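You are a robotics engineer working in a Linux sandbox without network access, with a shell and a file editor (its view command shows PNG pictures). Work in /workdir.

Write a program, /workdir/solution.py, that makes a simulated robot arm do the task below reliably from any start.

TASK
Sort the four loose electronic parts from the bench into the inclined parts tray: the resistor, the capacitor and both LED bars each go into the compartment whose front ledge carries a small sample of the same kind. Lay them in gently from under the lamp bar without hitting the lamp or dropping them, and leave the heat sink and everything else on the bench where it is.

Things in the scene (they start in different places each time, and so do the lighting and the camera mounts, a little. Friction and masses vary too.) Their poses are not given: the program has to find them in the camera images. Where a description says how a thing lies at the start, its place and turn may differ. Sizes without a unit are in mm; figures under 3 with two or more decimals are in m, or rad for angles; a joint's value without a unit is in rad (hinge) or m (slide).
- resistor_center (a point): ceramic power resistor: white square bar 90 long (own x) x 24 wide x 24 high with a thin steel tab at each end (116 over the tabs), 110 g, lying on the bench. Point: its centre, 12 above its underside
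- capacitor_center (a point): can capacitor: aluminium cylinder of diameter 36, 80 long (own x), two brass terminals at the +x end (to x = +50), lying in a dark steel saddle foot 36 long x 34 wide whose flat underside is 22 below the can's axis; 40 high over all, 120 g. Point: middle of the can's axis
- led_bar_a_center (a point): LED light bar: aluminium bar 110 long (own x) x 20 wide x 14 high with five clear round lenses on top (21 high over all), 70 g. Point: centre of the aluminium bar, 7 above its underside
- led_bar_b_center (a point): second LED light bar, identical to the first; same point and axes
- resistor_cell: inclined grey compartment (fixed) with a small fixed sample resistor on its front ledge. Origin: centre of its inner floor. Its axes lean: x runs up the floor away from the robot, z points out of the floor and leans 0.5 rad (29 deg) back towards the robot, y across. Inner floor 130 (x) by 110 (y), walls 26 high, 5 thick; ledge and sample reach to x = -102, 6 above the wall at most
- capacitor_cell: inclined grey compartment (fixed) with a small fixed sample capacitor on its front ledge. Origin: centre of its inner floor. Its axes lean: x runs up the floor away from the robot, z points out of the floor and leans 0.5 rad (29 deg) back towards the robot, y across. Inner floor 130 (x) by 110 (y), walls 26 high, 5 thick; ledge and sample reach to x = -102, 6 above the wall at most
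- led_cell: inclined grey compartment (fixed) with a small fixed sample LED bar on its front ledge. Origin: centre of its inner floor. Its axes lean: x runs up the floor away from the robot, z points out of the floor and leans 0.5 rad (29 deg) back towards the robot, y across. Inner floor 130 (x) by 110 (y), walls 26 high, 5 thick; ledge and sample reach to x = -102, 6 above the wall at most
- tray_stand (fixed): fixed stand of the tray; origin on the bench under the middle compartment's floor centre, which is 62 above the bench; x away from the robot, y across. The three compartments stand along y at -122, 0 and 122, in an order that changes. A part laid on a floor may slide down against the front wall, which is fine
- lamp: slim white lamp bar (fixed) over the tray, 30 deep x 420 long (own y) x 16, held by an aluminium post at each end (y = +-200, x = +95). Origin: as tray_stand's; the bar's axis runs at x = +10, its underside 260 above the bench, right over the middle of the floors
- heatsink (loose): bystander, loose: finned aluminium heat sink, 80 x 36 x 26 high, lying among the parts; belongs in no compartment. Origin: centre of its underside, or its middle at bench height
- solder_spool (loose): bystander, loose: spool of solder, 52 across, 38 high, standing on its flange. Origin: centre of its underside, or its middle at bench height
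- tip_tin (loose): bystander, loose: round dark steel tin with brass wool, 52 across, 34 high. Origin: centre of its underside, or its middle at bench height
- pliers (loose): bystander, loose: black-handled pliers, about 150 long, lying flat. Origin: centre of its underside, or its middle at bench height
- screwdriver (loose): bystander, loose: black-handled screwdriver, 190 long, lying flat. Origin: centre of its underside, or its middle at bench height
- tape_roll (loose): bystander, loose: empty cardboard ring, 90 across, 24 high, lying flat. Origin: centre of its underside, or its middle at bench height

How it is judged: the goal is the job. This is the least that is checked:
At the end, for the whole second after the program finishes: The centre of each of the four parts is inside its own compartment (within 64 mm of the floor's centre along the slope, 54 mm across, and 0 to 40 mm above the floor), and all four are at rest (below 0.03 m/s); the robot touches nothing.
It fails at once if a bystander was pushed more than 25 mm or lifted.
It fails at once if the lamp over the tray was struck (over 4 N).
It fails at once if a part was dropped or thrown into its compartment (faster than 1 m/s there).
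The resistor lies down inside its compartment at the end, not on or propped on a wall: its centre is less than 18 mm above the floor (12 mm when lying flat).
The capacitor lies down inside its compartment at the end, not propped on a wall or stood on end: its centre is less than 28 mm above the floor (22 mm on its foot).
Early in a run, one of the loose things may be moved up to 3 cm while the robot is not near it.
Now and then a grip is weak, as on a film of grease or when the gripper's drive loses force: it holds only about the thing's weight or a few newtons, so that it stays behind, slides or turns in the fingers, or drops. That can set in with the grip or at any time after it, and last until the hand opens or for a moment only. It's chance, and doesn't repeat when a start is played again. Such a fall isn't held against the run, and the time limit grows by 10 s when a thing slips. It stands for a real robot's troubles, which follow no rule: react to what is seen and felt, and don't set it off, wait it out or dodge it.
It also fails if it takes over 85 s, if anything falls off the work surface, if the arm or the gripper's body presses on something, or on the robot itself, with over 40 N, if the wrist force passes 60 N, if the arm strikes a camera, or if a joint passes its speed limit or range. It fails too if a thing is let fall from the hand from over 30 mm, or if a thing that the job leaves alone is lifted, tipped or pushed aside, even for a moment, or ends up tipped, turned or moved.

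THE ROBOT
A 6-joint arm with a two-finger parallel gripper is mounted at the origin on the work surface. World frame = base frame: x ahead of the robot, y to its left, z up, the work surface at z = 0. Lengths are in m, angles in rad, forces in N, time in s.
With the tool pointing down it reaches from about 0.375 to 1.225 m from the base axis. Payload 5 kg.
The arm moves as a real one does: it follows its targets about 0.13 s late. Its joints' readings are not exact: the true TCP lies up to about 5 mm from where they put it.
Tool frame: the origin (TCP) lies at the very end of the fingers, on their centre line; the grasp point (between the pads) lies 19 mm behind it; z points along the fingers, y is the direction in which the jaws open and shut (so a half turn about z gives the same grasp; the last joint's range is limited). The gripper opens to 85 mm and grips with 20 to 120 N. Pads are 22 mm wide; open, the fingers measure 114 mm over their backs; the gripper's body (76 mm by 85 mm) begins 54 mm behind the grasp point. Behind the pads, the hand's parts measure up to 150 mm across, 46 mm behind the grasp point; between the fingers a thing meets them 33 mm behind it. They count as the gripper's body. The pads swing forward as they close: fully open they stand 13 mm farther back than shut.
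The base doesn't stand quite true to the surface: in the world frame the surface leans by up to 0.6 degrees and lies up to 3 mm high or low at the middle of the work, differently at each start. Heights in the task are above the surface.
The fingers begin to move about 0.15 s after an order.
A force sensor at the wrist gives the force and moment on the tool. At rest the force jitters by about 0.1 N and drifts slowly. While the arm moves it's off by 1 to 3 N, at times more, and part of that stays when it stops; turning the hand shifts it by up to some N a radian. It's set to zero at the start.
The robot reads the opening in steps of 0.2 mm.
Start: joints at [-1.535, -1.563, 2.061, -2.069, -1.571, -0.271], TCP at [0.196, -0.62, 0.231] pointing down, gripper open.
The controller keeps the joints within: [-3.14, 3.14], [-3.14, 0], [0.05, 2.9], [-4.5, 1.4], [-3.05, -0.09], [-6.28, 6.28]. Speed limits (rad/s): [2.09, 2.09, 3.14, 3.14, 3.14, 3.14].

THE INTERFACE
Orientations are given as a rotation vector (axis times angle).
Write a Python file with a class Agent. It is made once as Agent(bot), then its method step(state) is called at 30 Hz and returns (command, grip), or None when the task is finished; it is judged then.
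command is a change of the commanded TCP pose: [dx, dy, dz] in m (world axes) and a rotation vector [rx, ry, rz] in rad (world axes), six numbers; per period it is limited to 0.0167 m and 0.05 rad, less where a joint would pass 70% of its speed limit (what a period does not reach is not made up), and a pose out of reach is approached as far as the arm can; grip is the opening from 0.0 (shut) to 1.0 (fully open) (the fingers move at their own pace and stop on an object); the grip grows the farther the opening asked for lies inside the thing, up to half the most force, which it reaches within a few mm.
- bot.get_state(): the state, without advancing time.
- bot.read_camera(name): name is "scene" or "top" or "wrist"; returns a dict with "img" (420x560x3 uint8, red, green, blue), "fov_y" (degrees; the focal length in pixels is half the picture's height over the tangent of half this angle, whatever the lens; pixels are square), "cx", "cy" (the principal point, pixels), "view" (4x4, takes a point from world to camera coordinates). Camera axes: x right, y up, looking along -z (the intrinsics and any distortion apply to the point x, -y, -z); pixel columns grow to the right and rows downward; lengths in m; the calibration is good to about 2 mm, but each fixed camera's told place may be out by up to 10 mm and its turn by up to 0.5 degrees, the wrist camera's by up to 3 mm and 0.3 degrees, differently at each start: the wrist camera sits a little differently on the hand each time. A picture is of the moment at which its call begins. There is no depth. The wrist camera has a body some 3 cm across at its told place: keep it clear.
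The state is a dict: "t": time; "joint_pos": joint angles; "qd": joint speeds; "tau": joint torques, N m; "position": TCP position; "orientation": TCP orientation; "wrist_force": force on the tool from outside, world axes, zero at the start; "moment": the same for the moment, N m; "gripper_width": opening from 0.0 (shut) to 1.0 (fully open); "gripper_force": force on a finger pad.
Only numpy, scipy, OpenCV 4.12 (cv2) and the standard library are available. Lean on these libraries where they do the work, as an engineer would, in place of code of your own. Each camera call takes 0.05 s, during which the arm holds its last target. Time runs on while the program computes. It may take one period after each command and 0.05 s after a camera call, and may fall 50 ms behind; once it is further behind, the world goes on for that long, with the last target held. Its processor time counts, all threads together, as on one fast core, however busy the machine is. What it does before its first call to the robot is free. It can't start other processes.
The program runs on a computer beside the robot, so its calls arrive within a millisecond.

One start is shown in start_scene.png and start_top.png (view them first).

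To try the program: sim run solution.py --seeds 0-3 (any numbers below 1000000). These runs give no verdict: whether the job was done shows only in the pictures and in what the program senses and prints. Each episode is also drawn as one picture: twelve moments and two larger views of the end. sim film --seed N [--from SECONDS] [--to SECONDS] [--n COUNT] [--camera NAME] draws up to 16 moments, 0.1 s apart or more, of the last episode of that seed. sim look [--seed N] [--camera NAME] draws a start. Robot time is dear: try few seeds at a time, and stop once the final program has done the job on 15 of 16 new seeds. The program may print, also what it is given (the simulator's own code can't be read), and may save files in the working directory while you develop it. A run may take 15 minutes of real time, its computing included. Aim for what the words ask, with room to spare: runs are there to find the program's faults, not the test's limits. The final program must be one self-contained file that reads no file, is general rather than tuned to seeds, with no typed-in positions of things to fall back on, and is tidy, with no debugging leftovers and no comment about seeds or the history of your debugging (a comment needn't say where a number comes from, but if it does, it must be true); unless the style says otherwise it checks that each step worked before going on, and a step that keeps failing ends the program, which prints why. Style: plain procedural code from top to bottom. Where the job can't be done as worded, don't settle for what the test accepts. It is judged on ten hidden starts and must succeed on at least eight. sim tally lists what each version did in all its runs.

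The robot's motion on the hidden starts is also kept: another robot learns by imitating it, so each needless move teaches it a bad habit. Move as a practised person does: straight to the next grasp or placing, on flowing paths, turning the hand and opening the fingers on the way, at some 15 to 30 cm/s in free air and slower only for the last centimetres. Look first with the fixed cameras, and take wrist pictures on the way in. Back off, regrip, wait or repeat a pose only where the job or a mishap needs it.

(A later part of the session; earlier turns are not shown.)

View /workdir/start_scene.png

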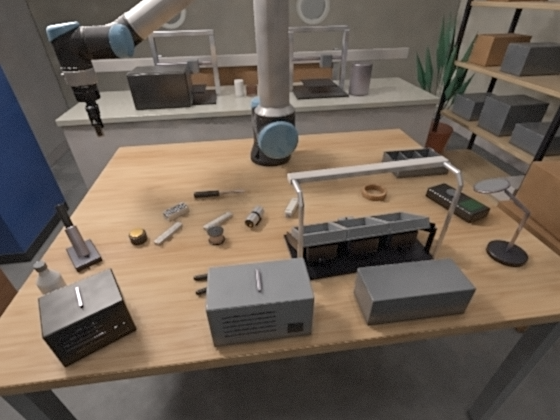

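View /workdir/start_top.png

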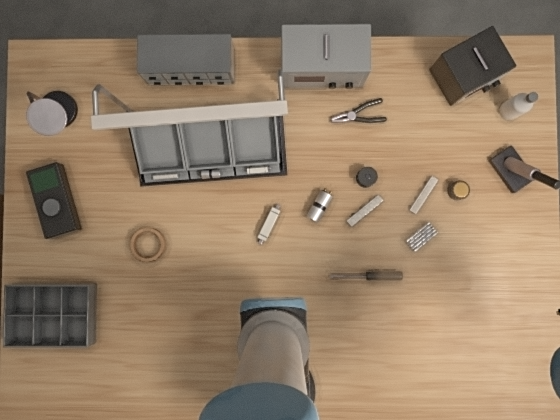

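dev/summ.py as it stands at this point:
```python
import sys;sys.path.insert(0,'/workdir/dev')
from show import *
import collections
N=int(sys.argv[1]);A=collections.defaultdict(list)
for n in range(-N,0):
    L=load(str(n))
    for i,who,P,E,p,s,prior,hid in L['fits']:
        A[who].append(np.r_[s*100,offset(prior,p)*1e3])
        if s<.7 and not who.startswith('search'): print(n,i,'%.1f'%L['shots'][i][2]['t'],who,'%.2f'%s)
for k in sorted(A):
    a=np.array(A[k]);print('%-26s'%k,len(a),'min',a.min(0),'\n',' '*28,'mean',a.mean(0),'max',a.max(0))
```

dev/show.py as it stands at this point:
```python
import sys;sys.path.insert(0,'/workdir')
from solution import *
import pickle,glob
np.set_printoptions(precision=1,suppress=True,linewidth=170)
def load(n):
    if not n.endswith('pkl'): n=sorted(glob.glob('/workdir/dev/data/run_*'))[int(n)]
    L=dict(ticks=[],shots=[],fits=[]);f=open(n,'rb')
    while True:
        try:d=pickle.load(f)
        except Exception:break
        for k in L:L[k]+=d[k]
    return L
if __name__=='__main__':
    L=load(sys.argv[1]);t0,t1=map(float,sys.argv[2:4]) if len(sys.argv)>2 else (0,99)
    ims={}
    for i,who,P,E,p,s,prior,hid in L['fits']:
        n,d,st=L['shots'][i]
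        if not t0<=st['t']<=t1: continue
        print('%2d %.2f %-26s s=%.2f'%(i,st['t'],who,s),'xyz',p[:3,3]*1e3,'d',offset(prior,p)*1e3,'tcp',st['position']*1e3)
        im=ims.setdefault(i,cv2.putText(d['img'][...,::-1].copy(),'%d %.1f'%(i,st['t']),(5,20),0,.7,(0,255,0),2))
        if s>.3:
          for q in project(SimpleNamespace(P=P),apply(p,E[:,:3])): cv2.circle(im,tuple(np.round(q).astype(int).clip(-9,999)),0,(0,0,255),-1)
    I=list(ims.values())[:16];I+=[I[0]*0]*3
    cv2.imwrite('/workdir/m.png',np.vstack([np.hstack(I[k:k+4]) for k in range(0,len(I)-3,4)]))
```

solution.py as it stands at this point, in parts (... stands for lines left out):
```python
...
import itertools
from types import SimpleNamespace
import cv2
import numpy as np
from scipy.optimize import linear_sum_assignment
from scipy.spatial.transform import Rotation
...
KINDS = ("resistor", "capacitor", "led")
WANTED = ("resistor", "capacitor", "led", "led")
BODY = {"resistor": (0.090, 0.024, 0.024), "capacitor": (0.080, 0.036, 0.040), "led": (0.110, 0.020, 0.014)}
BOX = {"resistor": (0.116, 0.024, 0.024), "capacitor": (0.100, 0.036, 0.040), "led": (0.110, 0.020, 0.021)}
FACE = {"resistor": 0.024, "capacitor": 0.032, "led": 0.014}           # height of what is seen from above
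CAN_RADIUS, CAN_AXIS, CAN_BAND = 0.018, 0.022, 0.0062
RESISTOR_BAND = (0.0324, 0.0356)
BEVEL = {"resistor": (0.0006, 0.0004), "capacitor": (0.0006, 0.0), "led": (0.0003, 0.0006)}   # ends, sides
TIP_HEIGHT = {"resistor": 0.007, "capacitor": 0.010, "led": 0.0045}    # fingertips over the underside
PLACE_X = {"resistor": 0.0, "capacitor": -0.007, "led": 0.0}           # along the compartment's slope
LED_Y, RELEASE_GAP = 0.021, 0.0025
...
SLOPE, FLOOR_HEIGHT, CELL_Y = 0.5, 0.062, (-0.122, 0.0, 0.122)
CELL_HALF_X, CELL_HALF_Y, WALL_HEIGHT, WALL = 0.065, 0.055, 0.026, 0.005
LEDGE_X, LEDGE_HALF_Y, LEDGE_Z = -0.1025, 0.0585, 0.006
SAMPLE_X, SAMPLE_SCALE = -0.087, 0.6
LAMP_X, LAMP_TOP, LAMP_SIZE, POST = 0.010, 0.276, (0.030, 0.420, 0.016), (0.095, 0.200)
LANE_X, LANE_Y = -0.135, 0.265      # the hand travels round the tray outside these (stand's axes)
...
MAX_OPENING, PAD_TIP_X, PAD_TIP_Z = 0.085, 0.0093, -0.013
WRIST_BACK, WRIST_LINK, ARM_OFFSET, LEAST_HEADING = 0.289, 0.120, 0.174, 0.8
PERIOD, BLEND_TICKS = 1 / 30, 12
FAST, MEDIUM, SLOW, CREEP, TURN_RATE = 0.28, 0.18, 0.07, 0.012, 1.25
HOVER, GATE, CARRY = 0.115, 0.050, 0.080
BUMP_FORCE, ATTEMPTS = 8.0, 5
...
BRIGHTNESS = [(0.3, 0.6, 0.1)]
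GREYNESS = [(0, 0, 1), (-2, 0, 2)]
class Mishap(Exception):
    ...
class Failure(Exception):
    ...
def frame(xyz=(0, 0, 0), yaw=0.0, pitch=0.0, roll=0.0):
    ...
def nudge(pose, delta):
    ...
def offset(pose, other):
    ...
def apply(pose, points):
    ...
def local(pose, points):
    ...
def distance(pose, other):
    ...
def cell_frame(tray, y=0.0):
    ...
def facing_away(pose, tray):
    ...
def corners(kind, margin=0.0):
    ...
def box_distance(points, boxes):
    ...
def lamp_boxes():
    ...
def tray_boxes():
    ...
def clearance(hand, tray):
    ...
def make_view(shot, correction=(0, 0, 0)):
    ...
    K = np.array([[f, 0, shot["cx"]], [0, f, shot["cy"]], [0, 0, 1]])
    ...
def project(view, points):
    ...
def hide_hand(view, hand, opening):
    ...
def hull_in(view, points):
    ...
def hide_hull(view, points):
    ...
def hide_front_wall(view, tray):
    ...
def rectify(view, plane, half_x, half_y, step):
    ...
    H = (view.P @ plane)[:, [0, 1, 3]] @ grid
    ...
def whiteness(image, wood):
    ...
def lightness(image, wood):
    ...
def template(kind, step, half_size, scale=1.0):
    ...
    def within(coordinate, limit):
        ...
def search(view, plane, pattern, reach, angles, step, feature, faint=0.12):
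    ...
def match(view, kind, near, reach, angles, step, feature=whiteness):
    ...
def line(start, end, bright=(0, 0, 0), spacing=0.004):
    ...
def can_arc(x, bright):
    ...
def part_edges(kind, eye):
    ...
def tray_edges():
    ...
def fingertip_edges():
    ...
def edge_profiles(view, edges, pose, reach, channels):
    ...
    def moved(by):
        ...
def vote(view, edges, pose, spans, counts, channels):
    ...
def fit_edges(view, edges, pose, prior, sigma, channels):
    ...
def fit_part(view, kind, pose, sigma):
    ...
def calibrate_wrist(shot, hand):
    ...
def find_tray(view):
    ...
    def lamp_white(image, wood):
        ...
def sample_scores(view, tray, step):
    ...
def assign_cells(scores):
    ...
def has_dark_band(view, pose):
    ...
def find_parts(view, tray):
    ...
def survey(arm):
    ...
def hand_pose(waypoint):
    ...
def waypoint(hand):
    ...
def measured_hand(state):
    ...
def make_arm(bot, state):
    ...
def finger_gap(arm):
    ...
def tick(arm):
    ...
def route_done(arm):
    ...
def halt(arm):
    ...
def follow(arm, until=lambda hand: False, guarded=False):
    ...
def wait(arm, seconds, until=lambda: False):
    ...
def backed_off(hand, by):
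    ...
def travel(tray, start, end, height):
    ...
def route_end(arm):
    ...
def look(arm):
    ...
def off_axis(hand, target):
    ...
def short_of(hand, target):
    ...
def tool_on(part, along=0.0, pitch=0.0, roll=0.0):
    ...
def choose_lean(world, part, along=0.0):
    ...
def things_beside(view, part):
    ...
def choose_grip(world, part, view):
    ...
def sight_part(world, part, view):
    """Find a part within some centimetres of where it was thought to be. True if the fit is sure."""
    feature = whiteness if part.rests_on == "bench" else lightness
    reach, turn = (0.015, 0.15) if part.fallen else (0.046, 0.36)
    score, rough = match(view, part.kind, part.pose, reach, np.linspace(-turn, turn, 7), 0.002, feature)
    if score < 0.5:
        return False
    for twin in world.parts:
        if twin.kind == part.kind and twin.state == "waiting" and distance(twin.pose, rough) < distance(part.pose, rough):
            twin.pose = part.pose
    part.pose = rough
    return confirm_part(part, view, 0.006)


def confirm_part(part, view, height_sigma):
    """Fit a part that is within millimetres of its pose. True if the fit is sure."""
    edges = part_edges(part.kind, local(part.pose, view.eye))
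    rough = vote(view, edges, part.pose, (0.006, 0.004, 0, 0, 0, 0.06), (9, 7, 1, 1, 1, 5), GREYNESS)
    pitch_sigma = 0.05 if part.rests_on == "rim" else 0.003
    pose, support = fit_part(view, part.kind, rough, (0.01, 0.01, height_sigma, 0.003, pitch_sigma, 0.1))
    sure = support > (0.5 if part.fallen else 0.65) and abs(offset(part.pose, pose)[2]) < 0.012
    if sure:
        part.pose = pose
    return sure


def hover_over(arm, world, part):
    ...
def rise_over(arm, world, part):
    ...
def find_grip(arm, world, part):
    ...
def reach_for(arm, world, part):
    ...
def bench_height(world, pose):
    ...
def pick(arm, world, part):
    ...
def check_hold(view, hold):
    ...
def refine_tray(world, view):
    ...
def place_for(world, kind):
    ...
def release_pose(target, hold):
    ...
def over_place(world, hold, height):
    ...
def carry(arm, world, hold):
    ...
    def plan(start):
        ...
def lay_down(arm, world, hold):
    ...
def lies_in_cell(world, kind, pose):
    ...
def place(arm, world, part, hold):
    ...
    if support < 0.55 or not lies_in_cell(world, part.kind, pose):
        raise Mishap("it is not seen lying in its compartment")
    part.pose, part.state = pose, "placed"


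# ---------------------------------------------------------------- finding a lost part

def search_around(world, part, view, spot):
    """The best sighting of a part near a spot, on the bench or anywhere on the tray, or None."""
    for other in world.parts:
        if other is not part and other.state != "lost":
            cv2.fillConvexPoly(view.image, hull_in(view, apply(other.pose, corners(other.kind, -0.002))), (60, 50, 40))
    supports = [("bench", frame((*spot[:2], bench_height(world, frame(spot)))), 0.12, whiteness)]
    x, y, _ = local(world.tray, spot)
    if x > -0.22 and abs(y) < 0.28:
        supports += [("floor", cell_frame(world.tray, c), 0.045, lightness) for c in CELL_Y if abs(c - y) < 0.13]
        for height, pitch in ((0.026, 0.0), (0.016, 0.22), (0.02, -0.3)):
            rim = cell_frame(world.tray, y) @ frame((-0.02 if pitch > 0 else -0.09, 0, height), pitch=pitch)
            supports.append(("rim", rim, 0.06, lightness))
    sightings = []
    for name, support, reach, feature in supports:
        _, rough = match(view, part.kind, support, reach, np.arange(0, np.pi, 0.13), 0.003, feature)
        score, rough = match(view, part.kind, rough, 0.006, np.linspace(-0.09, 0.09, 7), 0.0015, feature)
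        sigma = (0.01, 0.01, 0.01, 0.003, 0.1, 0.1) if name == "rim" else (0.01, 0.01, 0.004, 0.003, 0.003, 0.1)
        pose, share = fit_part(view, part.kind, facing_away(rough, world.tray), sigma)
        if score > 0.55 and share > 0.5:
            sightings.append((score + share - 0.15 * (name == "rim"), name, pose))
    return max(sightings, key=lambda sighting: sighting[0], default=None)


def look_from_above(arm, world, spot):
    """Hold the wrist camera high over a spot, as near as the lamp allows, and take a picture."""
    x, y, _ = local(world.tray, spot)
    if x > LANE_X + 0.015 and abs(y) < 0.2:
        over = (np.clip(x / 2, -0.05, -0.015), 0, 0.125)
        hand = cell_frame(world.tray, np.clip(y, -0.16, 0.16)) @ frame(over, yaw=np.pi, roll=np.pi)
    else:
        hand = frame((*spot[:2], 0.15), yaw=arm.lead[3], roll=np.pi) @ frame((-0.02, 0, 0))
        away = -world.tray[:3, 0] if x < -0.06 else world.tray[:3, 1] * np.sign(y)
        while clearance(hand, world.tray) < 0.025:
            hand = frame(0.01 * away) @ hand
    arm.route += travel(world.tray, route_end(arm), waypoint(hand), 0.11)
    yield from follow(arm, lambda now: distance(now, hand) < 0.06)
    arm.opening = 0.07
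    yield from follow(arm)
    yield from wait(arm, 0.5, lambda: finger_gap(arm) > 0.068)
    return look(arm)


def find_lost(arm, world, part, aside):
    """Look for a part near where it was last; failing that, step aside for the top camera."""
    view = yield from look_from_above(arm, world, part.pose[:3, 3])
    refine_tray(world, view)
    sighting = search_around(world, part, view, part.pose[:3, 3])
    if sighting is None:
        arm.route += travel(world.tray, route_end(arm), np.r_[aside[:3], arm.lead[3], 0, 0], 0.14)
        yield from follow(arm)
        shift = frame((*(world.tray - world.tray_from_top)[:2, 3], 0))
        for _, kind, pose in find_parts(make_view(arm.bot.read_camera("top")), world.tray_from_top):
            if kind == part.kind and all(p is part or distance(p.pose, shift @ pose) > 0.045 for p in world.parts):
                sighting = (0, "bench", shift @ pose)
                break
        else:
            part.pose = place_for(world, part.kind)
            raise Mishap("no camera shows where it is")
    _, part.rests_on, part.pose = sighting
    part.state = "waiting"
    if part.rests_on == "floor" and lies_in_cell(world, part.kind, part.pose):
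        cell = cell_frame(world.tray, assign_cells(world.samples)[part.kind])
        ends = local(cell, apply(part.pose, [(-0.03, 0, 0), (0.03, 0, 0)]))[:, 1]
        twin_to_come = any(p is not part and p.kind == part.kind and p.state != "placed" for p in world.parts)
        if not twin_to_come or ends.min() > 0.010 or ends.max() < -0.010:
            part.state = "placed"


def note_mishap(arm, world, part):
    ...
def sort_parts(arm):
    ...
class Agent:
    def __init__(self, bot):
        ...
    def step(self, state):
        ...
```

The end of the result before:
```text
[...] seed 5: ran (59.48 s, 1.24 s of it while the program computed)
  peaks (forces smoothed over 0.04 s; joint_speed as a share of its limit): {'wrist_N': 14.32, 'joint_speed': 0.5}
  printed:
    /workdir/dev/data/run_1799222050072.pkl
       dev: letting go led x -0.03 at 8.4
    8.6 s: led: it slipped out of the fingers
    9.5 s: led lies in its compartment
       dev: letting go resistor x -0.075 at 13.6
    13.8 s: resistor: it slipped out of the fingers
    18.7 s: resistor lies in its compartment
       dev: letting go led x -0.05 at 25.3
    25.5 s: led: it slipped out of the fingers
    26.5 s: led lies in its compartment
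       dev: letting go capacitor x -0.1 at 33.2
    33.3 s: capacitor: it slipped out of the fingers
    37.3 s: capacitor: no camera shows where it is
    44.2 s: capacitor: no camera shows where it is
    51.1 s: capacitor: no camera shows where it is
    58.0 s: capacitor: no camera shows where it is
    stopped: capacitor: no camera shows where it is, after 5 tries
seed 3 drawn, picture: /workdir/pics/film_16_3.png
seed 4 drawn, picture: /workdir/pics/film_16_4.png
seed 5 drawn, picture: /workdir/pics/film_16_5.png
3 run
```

```bash
cd /workdir; python3 dev/show.py dev/data/run_1799222049978.pkl 13.3 23; cp m.png ma.png; python3 dev/show.py dev/data/run_1799222050072.pkl 33.4 42; cp m.png mb.png; python3 dev/show.py dev/data/run_1799222050084.pkl 14 25; python3 -c "
import cv2,numpy as np
cv2.imwrite('m.png',np.vstack([cv2.imread(f) for f in('ma.png','mb.png','m.png')]))
cv2.imwrite('m2.png',np.vstack([cv2.imread(f'pics/film_16_{i}.png')[675:] for i in(3,4,5)]))"
```

View /workdir/m.png

View /workdir/m2.png

```text
12 14.07 refine_tray                s=0.98 xyz [636.5  98.8  61.8] d [ 0.3 -0.6  0.1  0.3 -1.3  0.3] tcp [584.1 -11.7 163.1]
12 14.07 search_around:led          s=0.35 xyz [597.2 -45.3  -5.5] d [  1.6   2.6  -1.5  -0.1  -0.  -41.8] tcp [584.1 -11.7 163.1]
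12 14.07 search_around:led          s=0.39 xyz [644.7  -1.4  54.7] d [ -1.1   0.3   0.2   0.   -0.  -59.7] tcp [584.1 -11.7 163.1]
12 14.07 search_around:led          s=0.73 xyz [630.6 137.7  62. ] d [  2.7   3.2  -1.   -0.3  -0.1 -10. ] tcp [584.1 -11.7 163.1]
12 14.07 search_around:led          s=0.30 xyz [544.4 -41.8  26.4] d [ 0.6  3.2  2.   0.1  4.9 20.2] tcp [584.1 -11.7 163.1]
12 14.07 search_around:led          s=0.49 xyz [621.5  35.5  69.2] d [-0.8 -0.5  3.8  0.1 -3.1 -6.7] tcp [584.1 -11.7 163.1]
12 14.07 search_around:led          s=0.62 xyz [577.8 -35.4  37.5] d [  1.4  -0.5   0.2  -0.1 116.9 -33.7] tcp [584.1 -11.7 163.1]
13 15.62 confirm_part:led           s=0.62 xyz [574.7 -35.8  34.7] d [-0.7 -0.9  0.3  0.1 24.2  7.3] tcp [514.6 -67.6 131.5]
14 16.27 confirm_part:led           s=0.68 xyz [571.6 -35.4  31.6] d [ -1.   -0.3  -0.1  -0.1  41.2 -12. ] tcp [531.  -56.1  81.4]
15 20.09 refine_tray                s=0.97 xyz [636.1  98.7  61.7] d [-0.4 -0.   0.1 -0.   0.1  0.1] tcp [561.7 -37.1 147.3]
15 20.09 search_around:led          s=0.72 xyz [582.8  88.3  -9.8] d [-0.4  7.  -5.7 -0.1 -0.4 43.5] tcp [561.7 -37.1 147.3]
15 20.09 search_around:led          s=0.28 xyz [646.   -2.2  57.3] d [  0.    0.5   1.8   0.   -0.1 -14.3] tcp [561.7 -37.1 147.3]
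15 20.09 search_around:led          s=0.45 xyz [629.8  52.7  52.8] d [ 0.7 -0.   0.1  0.  -0.  17.8] tcp [561.7 -37.1 147.3]
15 20.09 search_around:led          s=0.66 xyz [569.6 -36.9  36. ] d [ 1.1 -1.  -2.4  0.2 43.3 11.9] tcp [561.7 -37.1 147.3]
15 20.09 search_around:led          s=0.37 xyz [626.7  55.2  69. ] d [-1.2  2.3  1.  -0.  -1.1 12.4] tcp [561.7 -37.1 147.3]
15 20.09 search_around:led          s=0.66 xyz [572.8 -36.3  38.1] d [-0.3 -0.4  4.1 -0.  -9.3 10.8] tcp [561.7 -37.1 147.3]
28 33.98 refine_tray                s=0.97 xyz [614.6 239.5  64.3] d [ 0.3 -0.2  0.4 -0.5  0.5  0.2] tcp [551.3  95.6 152.3]
28 33.98 search_around:capacitor    s=0.42 xyz [535.8 158.    2.4] d [ 4.5 -5.5  4.1  0.   0.1 -2.2] tcp [551.3  95.6 152.3]
28 33.98 search_around:capacitor    s=0.38 xyz [657.7 114.4  76.1] d [  3.    6.5  -1.4  -0.    0.1 -67.3] tcp [551.3  95.6 152.3]
28 33.98 search_around:capacitor    s=0.35 xyz [586.9 116.7  66.5] d [ -1.4  -3.4  -2.1  -1.7  -0.3 -63.3] tcp [551.3  95.6 152.3]
28 33.98 search_around:capacitor    s=0.43 xyz [582.3 117.5  54. ] d [ -3.9  -2.7  -6.6  -0.1 181.   11.5] tcp [551.3  95.6 152.3]
28 33.98 search_around:capacitor    s=0.32 xyz [580.9 116.3  82.9] d [ -2.4  -0.2   3.8  -0.1  15.9 -28.5] tcp [551.3  95.6 152.3]
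30 40.83 refine_tray                s=0.96 xyz [614.7 239.6  64.3] d [ 0.2  0.1 -0.1 -0.1  0.4  0. ] tcp [553.2 102.7 163.5]
30 40.83 search_around:capacitor    s=0.46 xyz [573.9  59.   -3.1] d [   3.2    1.3   -1.2   -0.     0.2 -112.5] tcp [553.2 102.7 163.5]
30 40.83 search_around:capacitor    s=0.26 xyz [605.6 122.5  47.7] d [-1.2 -2.2 -1.9  0.   0.1 41.3] tcp [553.2 102.7 163.5]
30 40.83 search_around:capacitor    s=0.42 xyz [608.4 257.3  62.3] d [ 2.6  3.2  0.1 -0.  -0.  17.9] tcp [553.2 102.7 163.5]
30 40.83 search_around:capacitor    s=0.24 xyz [587.  118.7  62.9] d [-2.7 -1.3 -5.4 -0.1 73.3 -4.9] tcp [553.2 102.7 163.5]
30 40.83 search_around:capacitor    s=0.38 xyz [583.2 117.7  53.3] d [ -3.9  -2.9  -7.6  -0.3 182.1  -8.7] tcp [553.2 102.7 163.5]
30 40.83 search_around:capacitor    s=0.35 xyz [580.8 117.5  86.4] d [ -1.9  -0.2   6.1  -0.1  10.9 -57.2] tcp [553.2 102.7 163.5]
12 14.83 refine_tray                s=0.94 xyz [657.7 181.7  64.9] d [ 0.7 -0.2  0.2 -0.2 -0.1 -0.3] tcp [580.7 193.  165.4]
12 14.83 search_around:led          s=0.50 xyz [576.8 180.5   1.7] d [ -2.1  -1.6  -0.1   0.    0.  -12.6] tcp [580.7 193.  165.4]
12 14.83 search_around:led          s=0.61 xyz [612.4 185.2  42.5] d [-0.5 -5.3  1.9  0.  -0.  10.3] tcp [580.7 193.  165.4]
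12 14.83 search_around:led          s=0.74 xyz [642.6 341.3  61.1] d [-4.2  2.2 -0.9 -0.2 -0.1 34.8] tcp [580.7 193.  165.4]
12 14.83 search_around:led          s=0.84 xyz [565.2 180.4  43. ] d [ 4.6  0.1 -0.9 -0.1 28.2  8.4] tcp [580.7 193.  165.4]
12 14.83 search_around:led          s=0.47 xyz [640.9 154.2  79.3] d [  -3.8    1.1    7.6    0.1 -115.3  -12.7] tcp [580.7 193.  165.4]
12 14.83 search_around:led          s=0.77 xyz [575.  176.5  31.9] d [ 3.2 -4.3 -9.2 -0.1 31.2 -1.6] tcp [580.7 193.  165.4]
13 16.30 confirm_part:led           s=0.86 xyz [571.6 180.9  34.5] d [  5.2  -1.2 -10.5   0.   38.5  -8.1] tcp [524.1 171.3 151.1]
14 16.78 confirm_part:led           s=0.72 xyz [569.  179.8  34.4] d [-0.7  0.3  1.2  0.  16.2  5.6] tcp [514.9 163.3 140.2]
15 17.57 confirm_part:led           s=0.81 xyz [568.1 186.3  35.5] d [-0.6  0.2  0.7 -0.  14.5 -1.3] tcp [535.1 211.8  92.8]
16 24.52 refine_tray                s=0.93 xyz [657.5 181.7  65. ] d [-0.2  0.1  0.1 -0.2  0.5  0. ] tcp [557.6 187.  152.3]
16 24.52 search_around:led          s=0.72 xyz [491.  219.8   3.3] d [-2.8  0.4  1.4 -0.   0.  -3.4] tcp [557.6 187.  152.3]
16 24.52 search_around:led          s=0.35 xyz [654.9 145.1  67.6] d [-4.1 -3.6  4.7 -0.  -0.3 26.7] tcp [557.6 187.  152.3]
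16 24.52 search_around:led          s=0.98 xyz [645.1 342.4  60.9] d [-2.7  3.1 -2.4 -0.2 -0.  20.7] tcp [557.6 187.  152.3]
16 24.52 search_around:led          s=0.69 xyz [559.8 172.8  45.9] d [ -2.1  -0.6   4.2   0.2 116.4  16.7] tcp [557.6 187.  152.3]
16 24.52 search_around:led          s=0.61 xyz [650.1 146.2  75.9] d [ -2.8  -4.3   1.8  -0.3 -39.3  52.7] tcp [557.6 187.  152.3]
16 24.52 search_around:led          s=0.68 xyz [565.2 180.2  43.6] d [-0.1  0.6  5.6 -0.  -9.7 13.1] tcp [557.6 187.  152.3]
```

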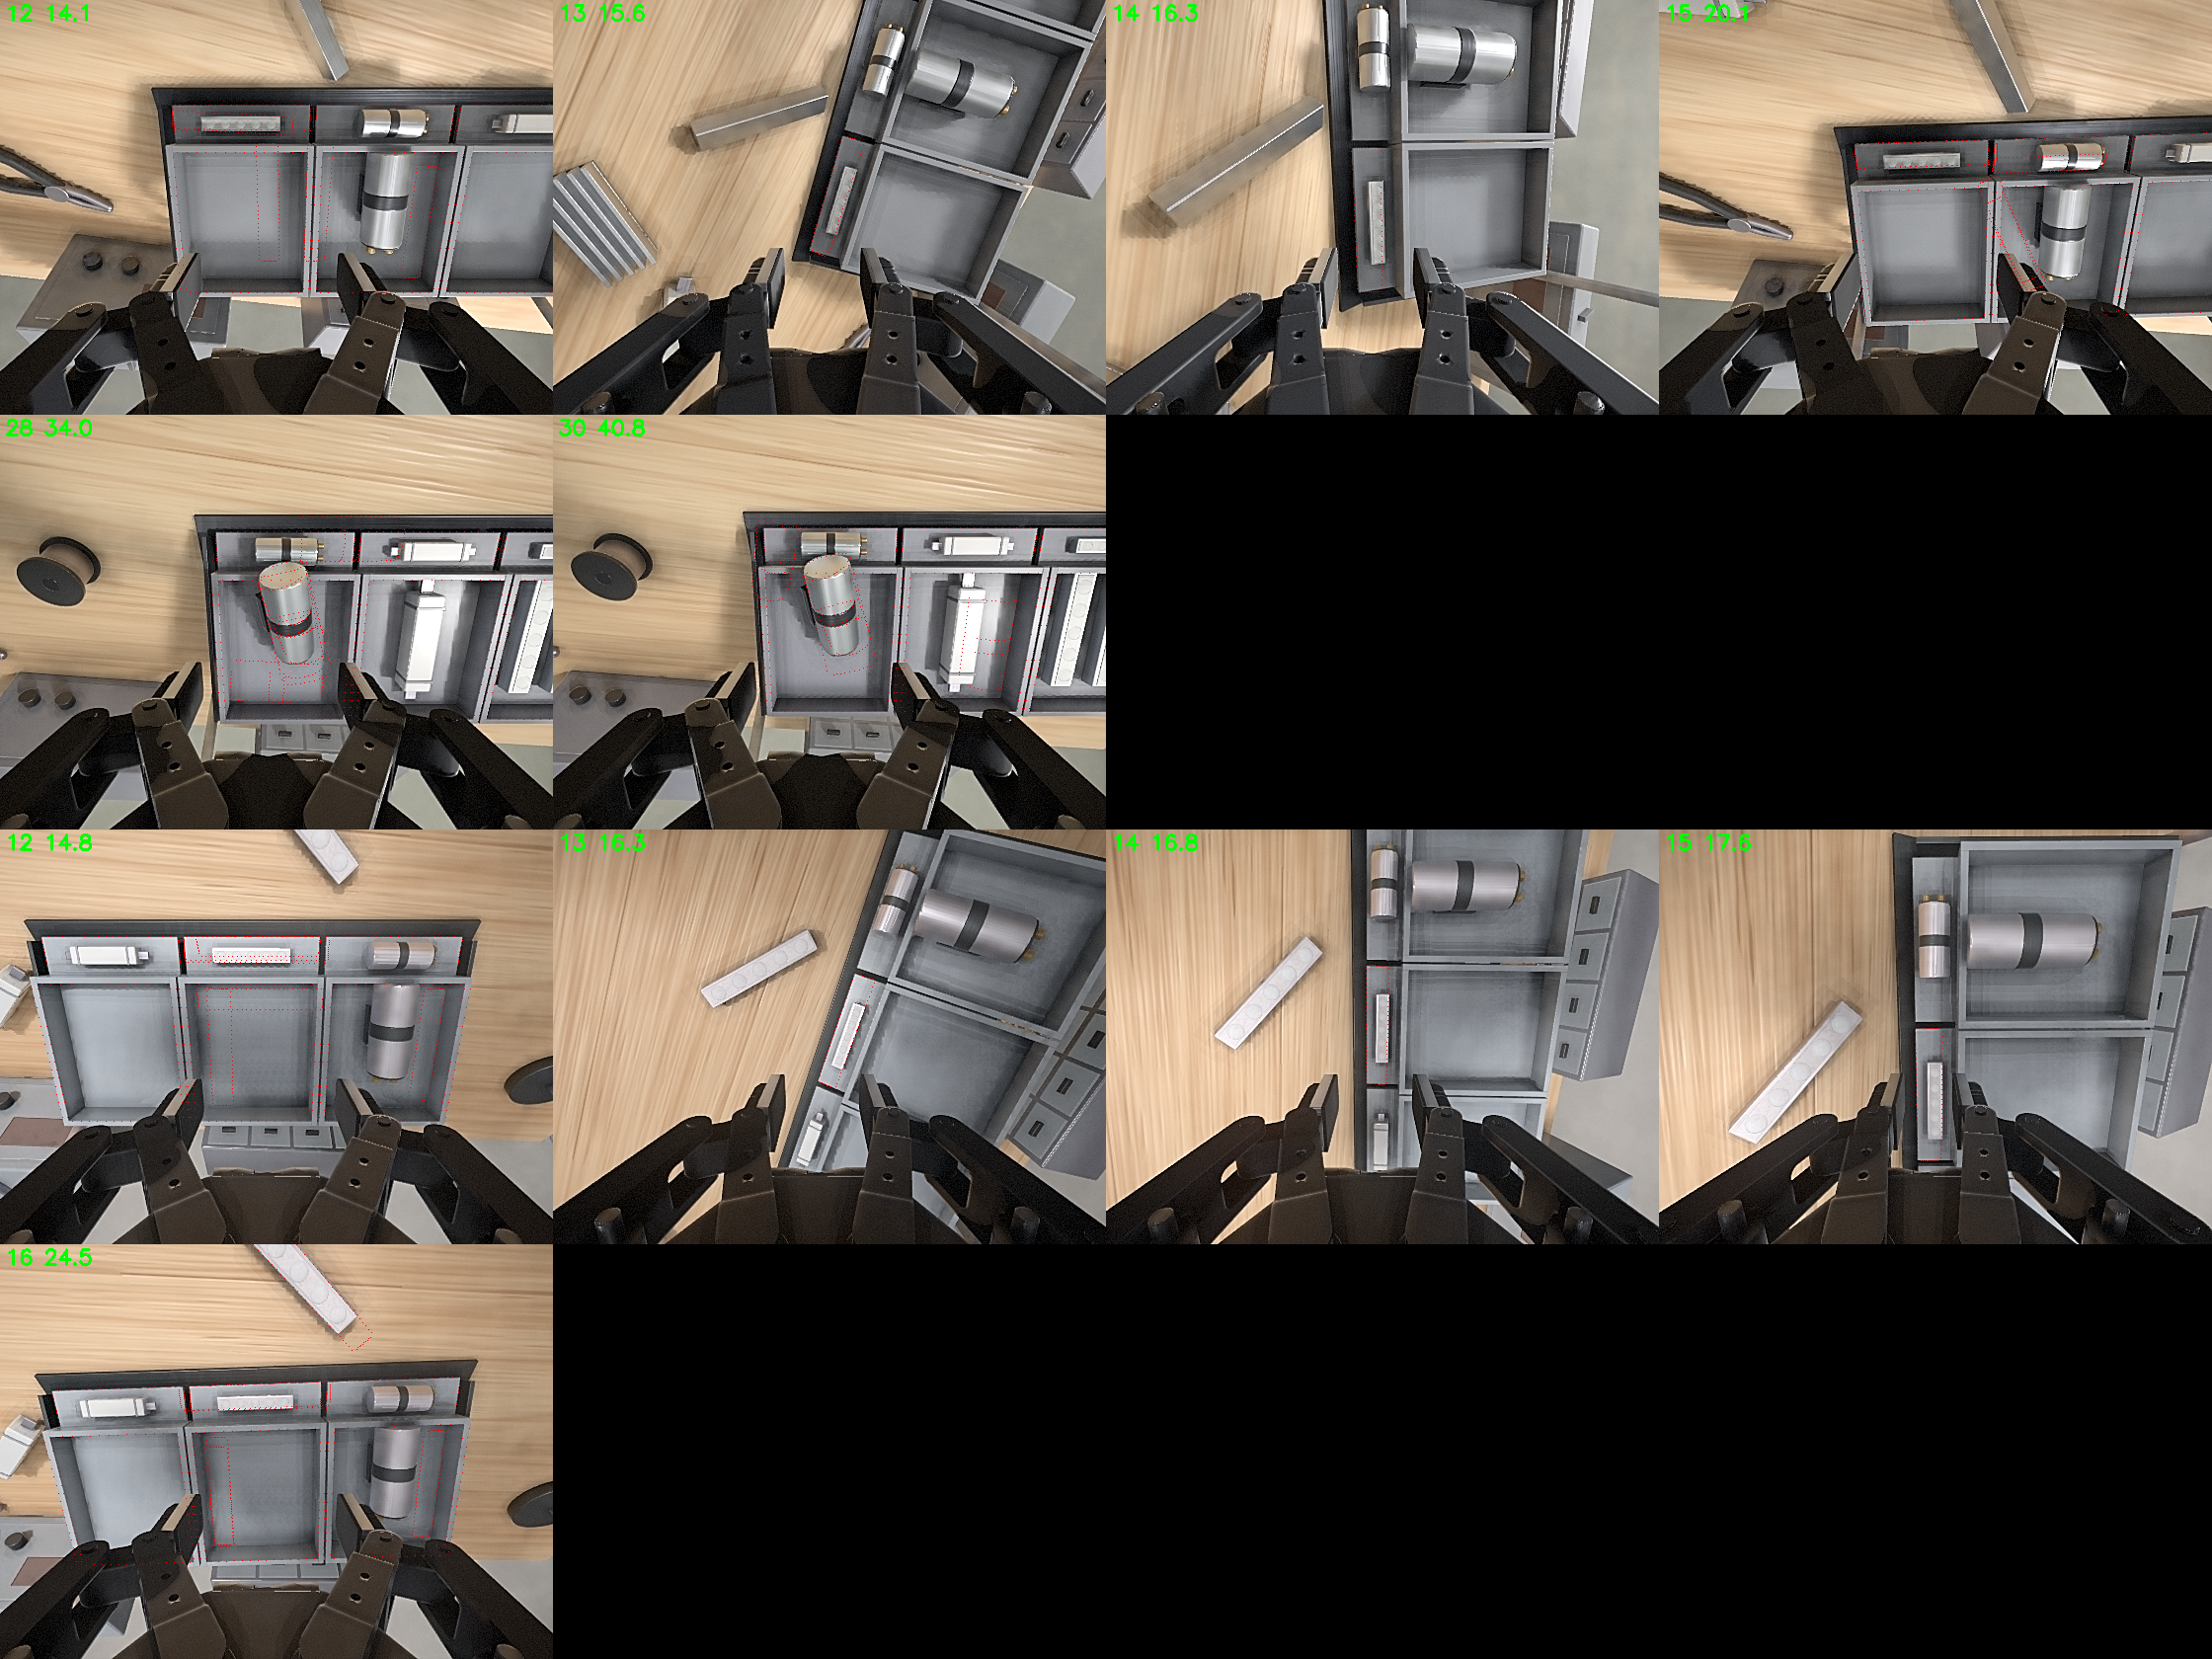

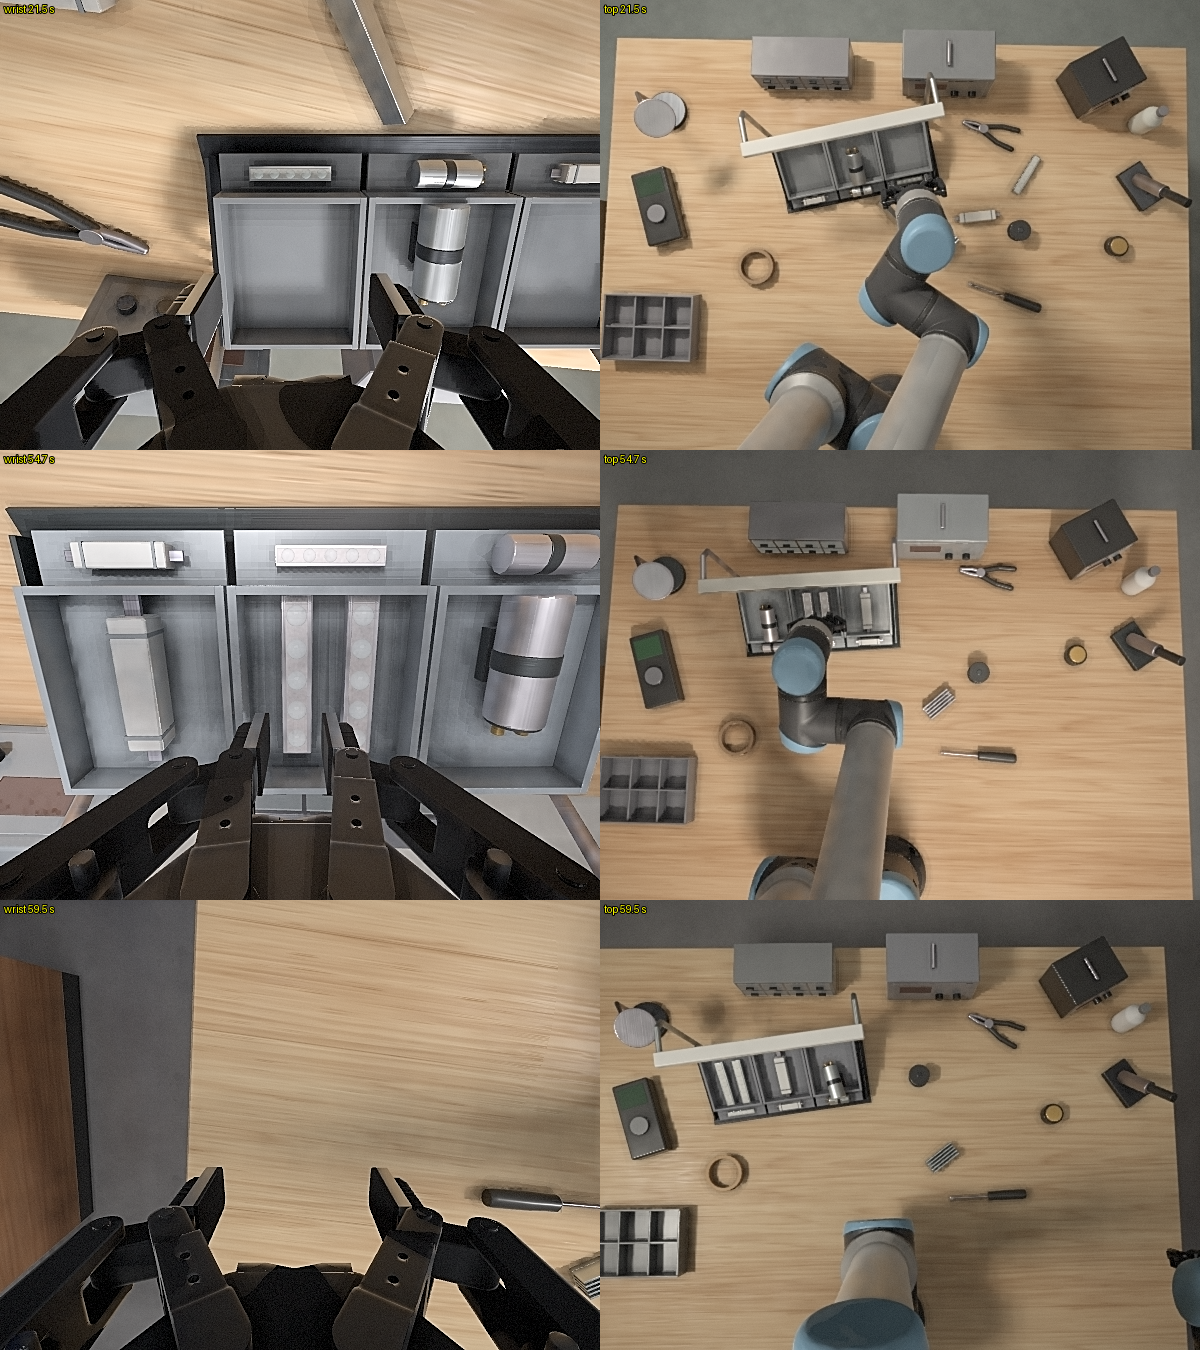

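```bash
cd /workdir; python3 - <<'E'
s=open('solution.py').read()
def rep(a,b):
    global s
    assert s.count(a)==1,a
    s=s.replace(a,b)
a=s.index('def search_around');b=s.index('def look_from_above')
s=s[:a]+'''def without(view, things, colour):
    """A copy of the view with things (each a set of points) painted out and hidden."""
    view = SimpleNamespace(**{**vars(view), "image": view.image.copy(), "hidden": view.hidden.copy()})
    for points in things:
        hull = hull_in(view, points)
        cv2.fillConvexPoly(view.image, hull, [float(c) for c in colour])
        cv2.fillConvexPoly(view.hidden, hull, 1)
        cv2.polylines(view.hidden, [hull], True, 1, 5)
    return view


def best_fit(world, kind, view, support, reach, feature, loose=False):
    """The likeliest pose of a part lying any way round on a support, and how sure it is (0 to 2).
    A loose fit may leave the support's plane."""
    _, rough = match(view, kind, support, reach, np.arange(0, np.pi, 0.13), 0.003, feature)
    score, rough = match(view, kind, rough, 0.006, np.linspace(-0.09, 0.09, 7), 0.0015, feature)
    rough = facing_away(rough, world.tray)
    edges = part_edges(kind, local(rough, view.eye))
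    spans, counts = (0.012, 0.004, 0.012, 0, 0.15, 0.08), (13, 5, 9, 1, 5, 5)
    if not loose:
        spans, counts = (0.008, 0.004, 0.004, 0, 0, 0.08), (9, 5, 3, 1, 1, 5)
    rough = vote(view, edges, rough, spans, counts, GREYNESS)
    pose, support = fit_part(view, kind, rough, (0.01, 0.01, 0.005, 0.003, 0.1 if loose else 0.003, 0.1))
    profiles = edge_profiles(view, edges, pose, 0, GREYNESS)
    seen = 0 if profiles is None else len(profiles[0]) / len(edges)
    return (score + support if min(score, support, seen) > 0.55 else 0.0), pose


def search_around(world, part, view, spot):
    """The best sighting of a part near a spot as (what it rests on, pose), or None."""
    others = [apply(p.pose, corners(p.kind, -0.002)) for p in world.parts if p is not part and p.state != "lost"]
    middle = cell_frame(world.tray)

    def block(x, y, z):
        return apply(middle, list(itertools.product(x, y, z)))

    tray = block((LEDGE_X, CELL_HALF_X + WALL), (-0.185, 0.185), (0, WALL_HEIGHT))
    bench = frame((*spot[:2], bench_height(world, frame(spot))))
    sightings = [("bench", *best_fit(world, part.kind, without(view, others + [tray], view.wood), bench, 0.13, whiteness))]

    x, y, _ = local(world.tray, spot)
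    if x > LANE_X and abs(y) < 0.2:
        rims = [block((LEDGE_X - 0.02, -CELL_HALF_X), (-0.19, 0.19), (LEDGE_Z, WALL_HEIGHT))]
        rims += [block((-CELL_HALF_X, CELL_HALF_X), (c - 0.006, c + 0.006), [WALL_HEIGHT])
                 for c in (-0.183, -0.061, 0.061, 0.183)]
        image, seen = rectify(view, middle, 0.05, 0.17, 0.004)
        floors = without(view, others + rims, np.median(image[seen], axis=0) if seen.any() else view.wood)
        for cell in (cell_frame(world.tray, c) for c in CELL_Y if abs(c - y) < 0.1):
            sightings.append(("floor", *best_fit(world, part.kind, floors, cell, 0.042, lightness)))
            for pitch in (0.25, 0.5):
                propped = cell @ frame((-0.03, 0, 0.015), pitch=pitch)
                sureness, pose = best_fit(world, part.kind, floors, propped, 0.042, lightness, loose=True)
                _, _, z, _, pitch, _ = offset(cell, pose)
                if z > 0.006 and abs(pitch) > 0.1:
                    sightings.append(("wall", sureness - 0.1, pose))
    rests_on, sureness, pose = max(sightings, key=lambda sighting: sighting[1])
    return (rests_on, pose) if sureness > 1.25 else None


'''+s[b:]
a=s.index('def find_lost');b=s.index('    part.state = "waiting"\n    if part.rests_on == "floor"')
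s=s[:a]+'''def search_from_top(arm, world, part, aside):
    """Step aside, so that the top camera sees the whole bench."""
    arm.route += travel(world.tray, route_end(arm), np.r_[aside[:3], arm.lead[3], 0, 0], 0.14)
    yield from follow(arm)
    shift = frame((*(world.tray - world.tray_from_top)[:2, 3], 0))
    for _, kind, pose in find_parts(make_view(arm.bot.read_camera("top")), world.tray_from_top):
        pose = shift @ pose
        if kind == part.kind and all(p is part or p.kind != kind or distance(p.pose, pose) > 0.04 for p in world.parts):
            return "bench", frame((0, 0, bench_height(world, pose))) @ pose
    raise Mishap("no camera shows it lying anywhere")


def find_lost(arm, world, part, aside):
    """Look for a part where it was last, then in front of the tray if it may have slid off there,
    then with the top camera. If it lies well in its compartment, it is left there."""
    spots = [part.pose[:3, 3]]
    x, y, _ = local(world.tray, spots[0])
    if x > LANE_X + 0.015 and abs(y) < 0.2:
        spots.append(apply(world.tray, (-0.19, y, 0)))
    for spot in spots:
        view = yield from look_from_above(arm, world, spot)
        refine_tray(world, view)
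        sighting = search_around(world, part, view, spot)
        if sighting:
            break
    else:
        sighting = yield from search_from_top(arm, world, part, aside)
    part.rests_on, part.pose = sighting
'''+s[b:]
rep('part.rests_on == "rim"','part.rests_on == "wall"')
rep('''    reach, turn = (0.015, 0.15) if part.fallen else (0.046, 0.36)
''','''    if part.rests_on != "bench":
        return confirm_part(part, view, 0.003)
    reach, turn = (0.025, 0.2) if part.fallen else (0.046, 0.36)
''')
rep('''    feature = whiteness if part.rests_on == "bench" else lightness
''','')
rep('np.linspace(-turn, turn, 7), 0.002, feature)','np.linspace(-turn, turn, 7), 0.002)')
open('solution.py','w').write(s)
E
cat > dev/t9.py <<'E'
import sys;sys.path.insert(0,'/workdir/dev')
from show import *
import solution as S,time
ims=[];bf=S.best_fit
def b2(*a,**k):
    r=bf(*a,**k);print('%.2f'%r[0],end=' ');return r
S.best_fit=b2
for n in sorted(glob.glob('dev/data/run_*')):
    L=load(n);f=L['fits'][0];sh=offset(f[6],f[4])[:3];done=set();placed=[]
    for i,who,P,E,p,s,prior,hid in L['fits']:
        if who=='refine_tray': tray=p@np.linalg.inv(cell_frame(np.eye(4)))
        if who.startswith('place'): placed.append(SimpleNamespace(kind=who.split(':')[1],pose=p,state='placed'))
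        if who.startswith(('search','best_fit')) and i not in done:
            done.add(i);k=who.split(':')[1]
            _,d,st=L['shots'][i];H=measured_hand(st);v=make_view(d,H[:3,:3]@sh);hide_hand(v,H,st['gripper_width']*.085)
            part=SimpleNamespace(kind=k,state='lost');w=SimpleNamespace(tray=tray,parts=[q for q in placed if q.kind!=k],bench_points=[])
            t=time.process_time();r=search_around(w,part,v,apply(H,(0,0,.09)));print(len(ims),k,r and r[0],r and offset(cell_frame(tray) if r[0]!='bench' else tray,r[1])*1e3,'%.2f'%(time.process_time()-t))
            im=cv2.putText(d['img'][...,::-1].copy(),f'{len(ims)} {k} {r and r[0]}',(5,20),0,.7,(0,255,0),2)
            if r:
              for q in project(v,apply(r[1],part_edges(k,local(r[1],v.eye))[:,:3])): cv2.circle(im,tuple(np.round(q).astype(int)),1,(0,0,255),-1)
            ims.append(cv2.resize(im,None,fx=.7,fy=.7,interpolation=cv2.INTER_AREA))
ims+=[ims[0]*0]*4
cv2.imwrite('m.png',np.vstack([np.hstack(ims[k:k+5]) for k in range(0,len(ims)-4,5)]))
E
python3 dev/t9.py
```

View /workdir/m.png

```text
0.00 1.56 1.59 0.00 0 capacitor floor [ -24.2 -124.5   -3.    -0.    -0.     2.6] 0.23
1.93 1 led bench [-160.1   36.6   -0.2    2.6   13.7 -631. ] 0.03
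1.89 2 led bench [-313.4 -481.1   -3.6    0.     0.2 -573.2] 0.03
0.00 0.00 0.00 0.00 3 resistor None None 0.06
0.00 0.00 0.00 0.00 4 capacitor None None 0.18
0.00 0.00 0.00 0.00 5 capacitor None None 0.33
1.81 6 resistor bench [-141.5 -285.     0.2  -10.5    4.3 -763. ] 0.11
1.85 7 resistor bench [-142.7 -285.5    0.4  -10.5    4.1 -762.9] 0.11
1.83 8 resistor bench [-147.5 -285.6   -2.   -10.1    4.5 -764.3] 0.10
0.00 1.58 1.51 0.00 9 capacitor floor [-24.8   1.5  -1.9   0.   -0.    1.8] 0.19
0.00 0.00 0.00 0.00 0.00 1.42 0.00 10 led wall [-34.4   1.5  16.2  10.3 135.3  47.5] 0.53
0.00 0.00 0.00 0.00 11 led None None 0.30
0.00 1.77 1.75 1.61 12 led floor [ -6.  141.9  11.7   0.   -0.3  21.9] 0.31
0.00 1.67 1.82 1.73 13 resistor wall [-23.4  -0.4  13.3   1.  213.5   8.1] 0.41
0.00 1.85 1.82 1.66 14 led floor [-12.4 140.7   4.4   0.1   0.   22.6] 0.32
0.00 0.00 0.00 0.00 15 capacitor None None 0.36
0.00 0.00 0.00 0.00 16 capacitor None None 0.37
0.00 0.00 0.00 0.00 17 capacitor None None 0.35
0.00 0.00 0.00 0.00 18 capacitor None None 0.35
0.00 1.58 1.53 0.00 19 capacitor floor [-24.5 121.6  -2.1  -0.    0.    1.6] 0.30
0.00 0.00 0.00 0.00 20 led None None 0.30
1.34 0.00 0.00 0.00 21 led bench [-157.1   57.1    1.2    6.2   -3.   801.9] 0.33
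0.00 1.51 1.79 1.65 22 resistor wall [ -23.2 -121.8   13.6   -0.3  220.    -3.2] 0.41
1.83 0.00 0.00 0.00 1.81 1.77 1.51 23 led bench [-161.   -23.1    4.5    6.2   -2.6 1072.7] 0.50
```

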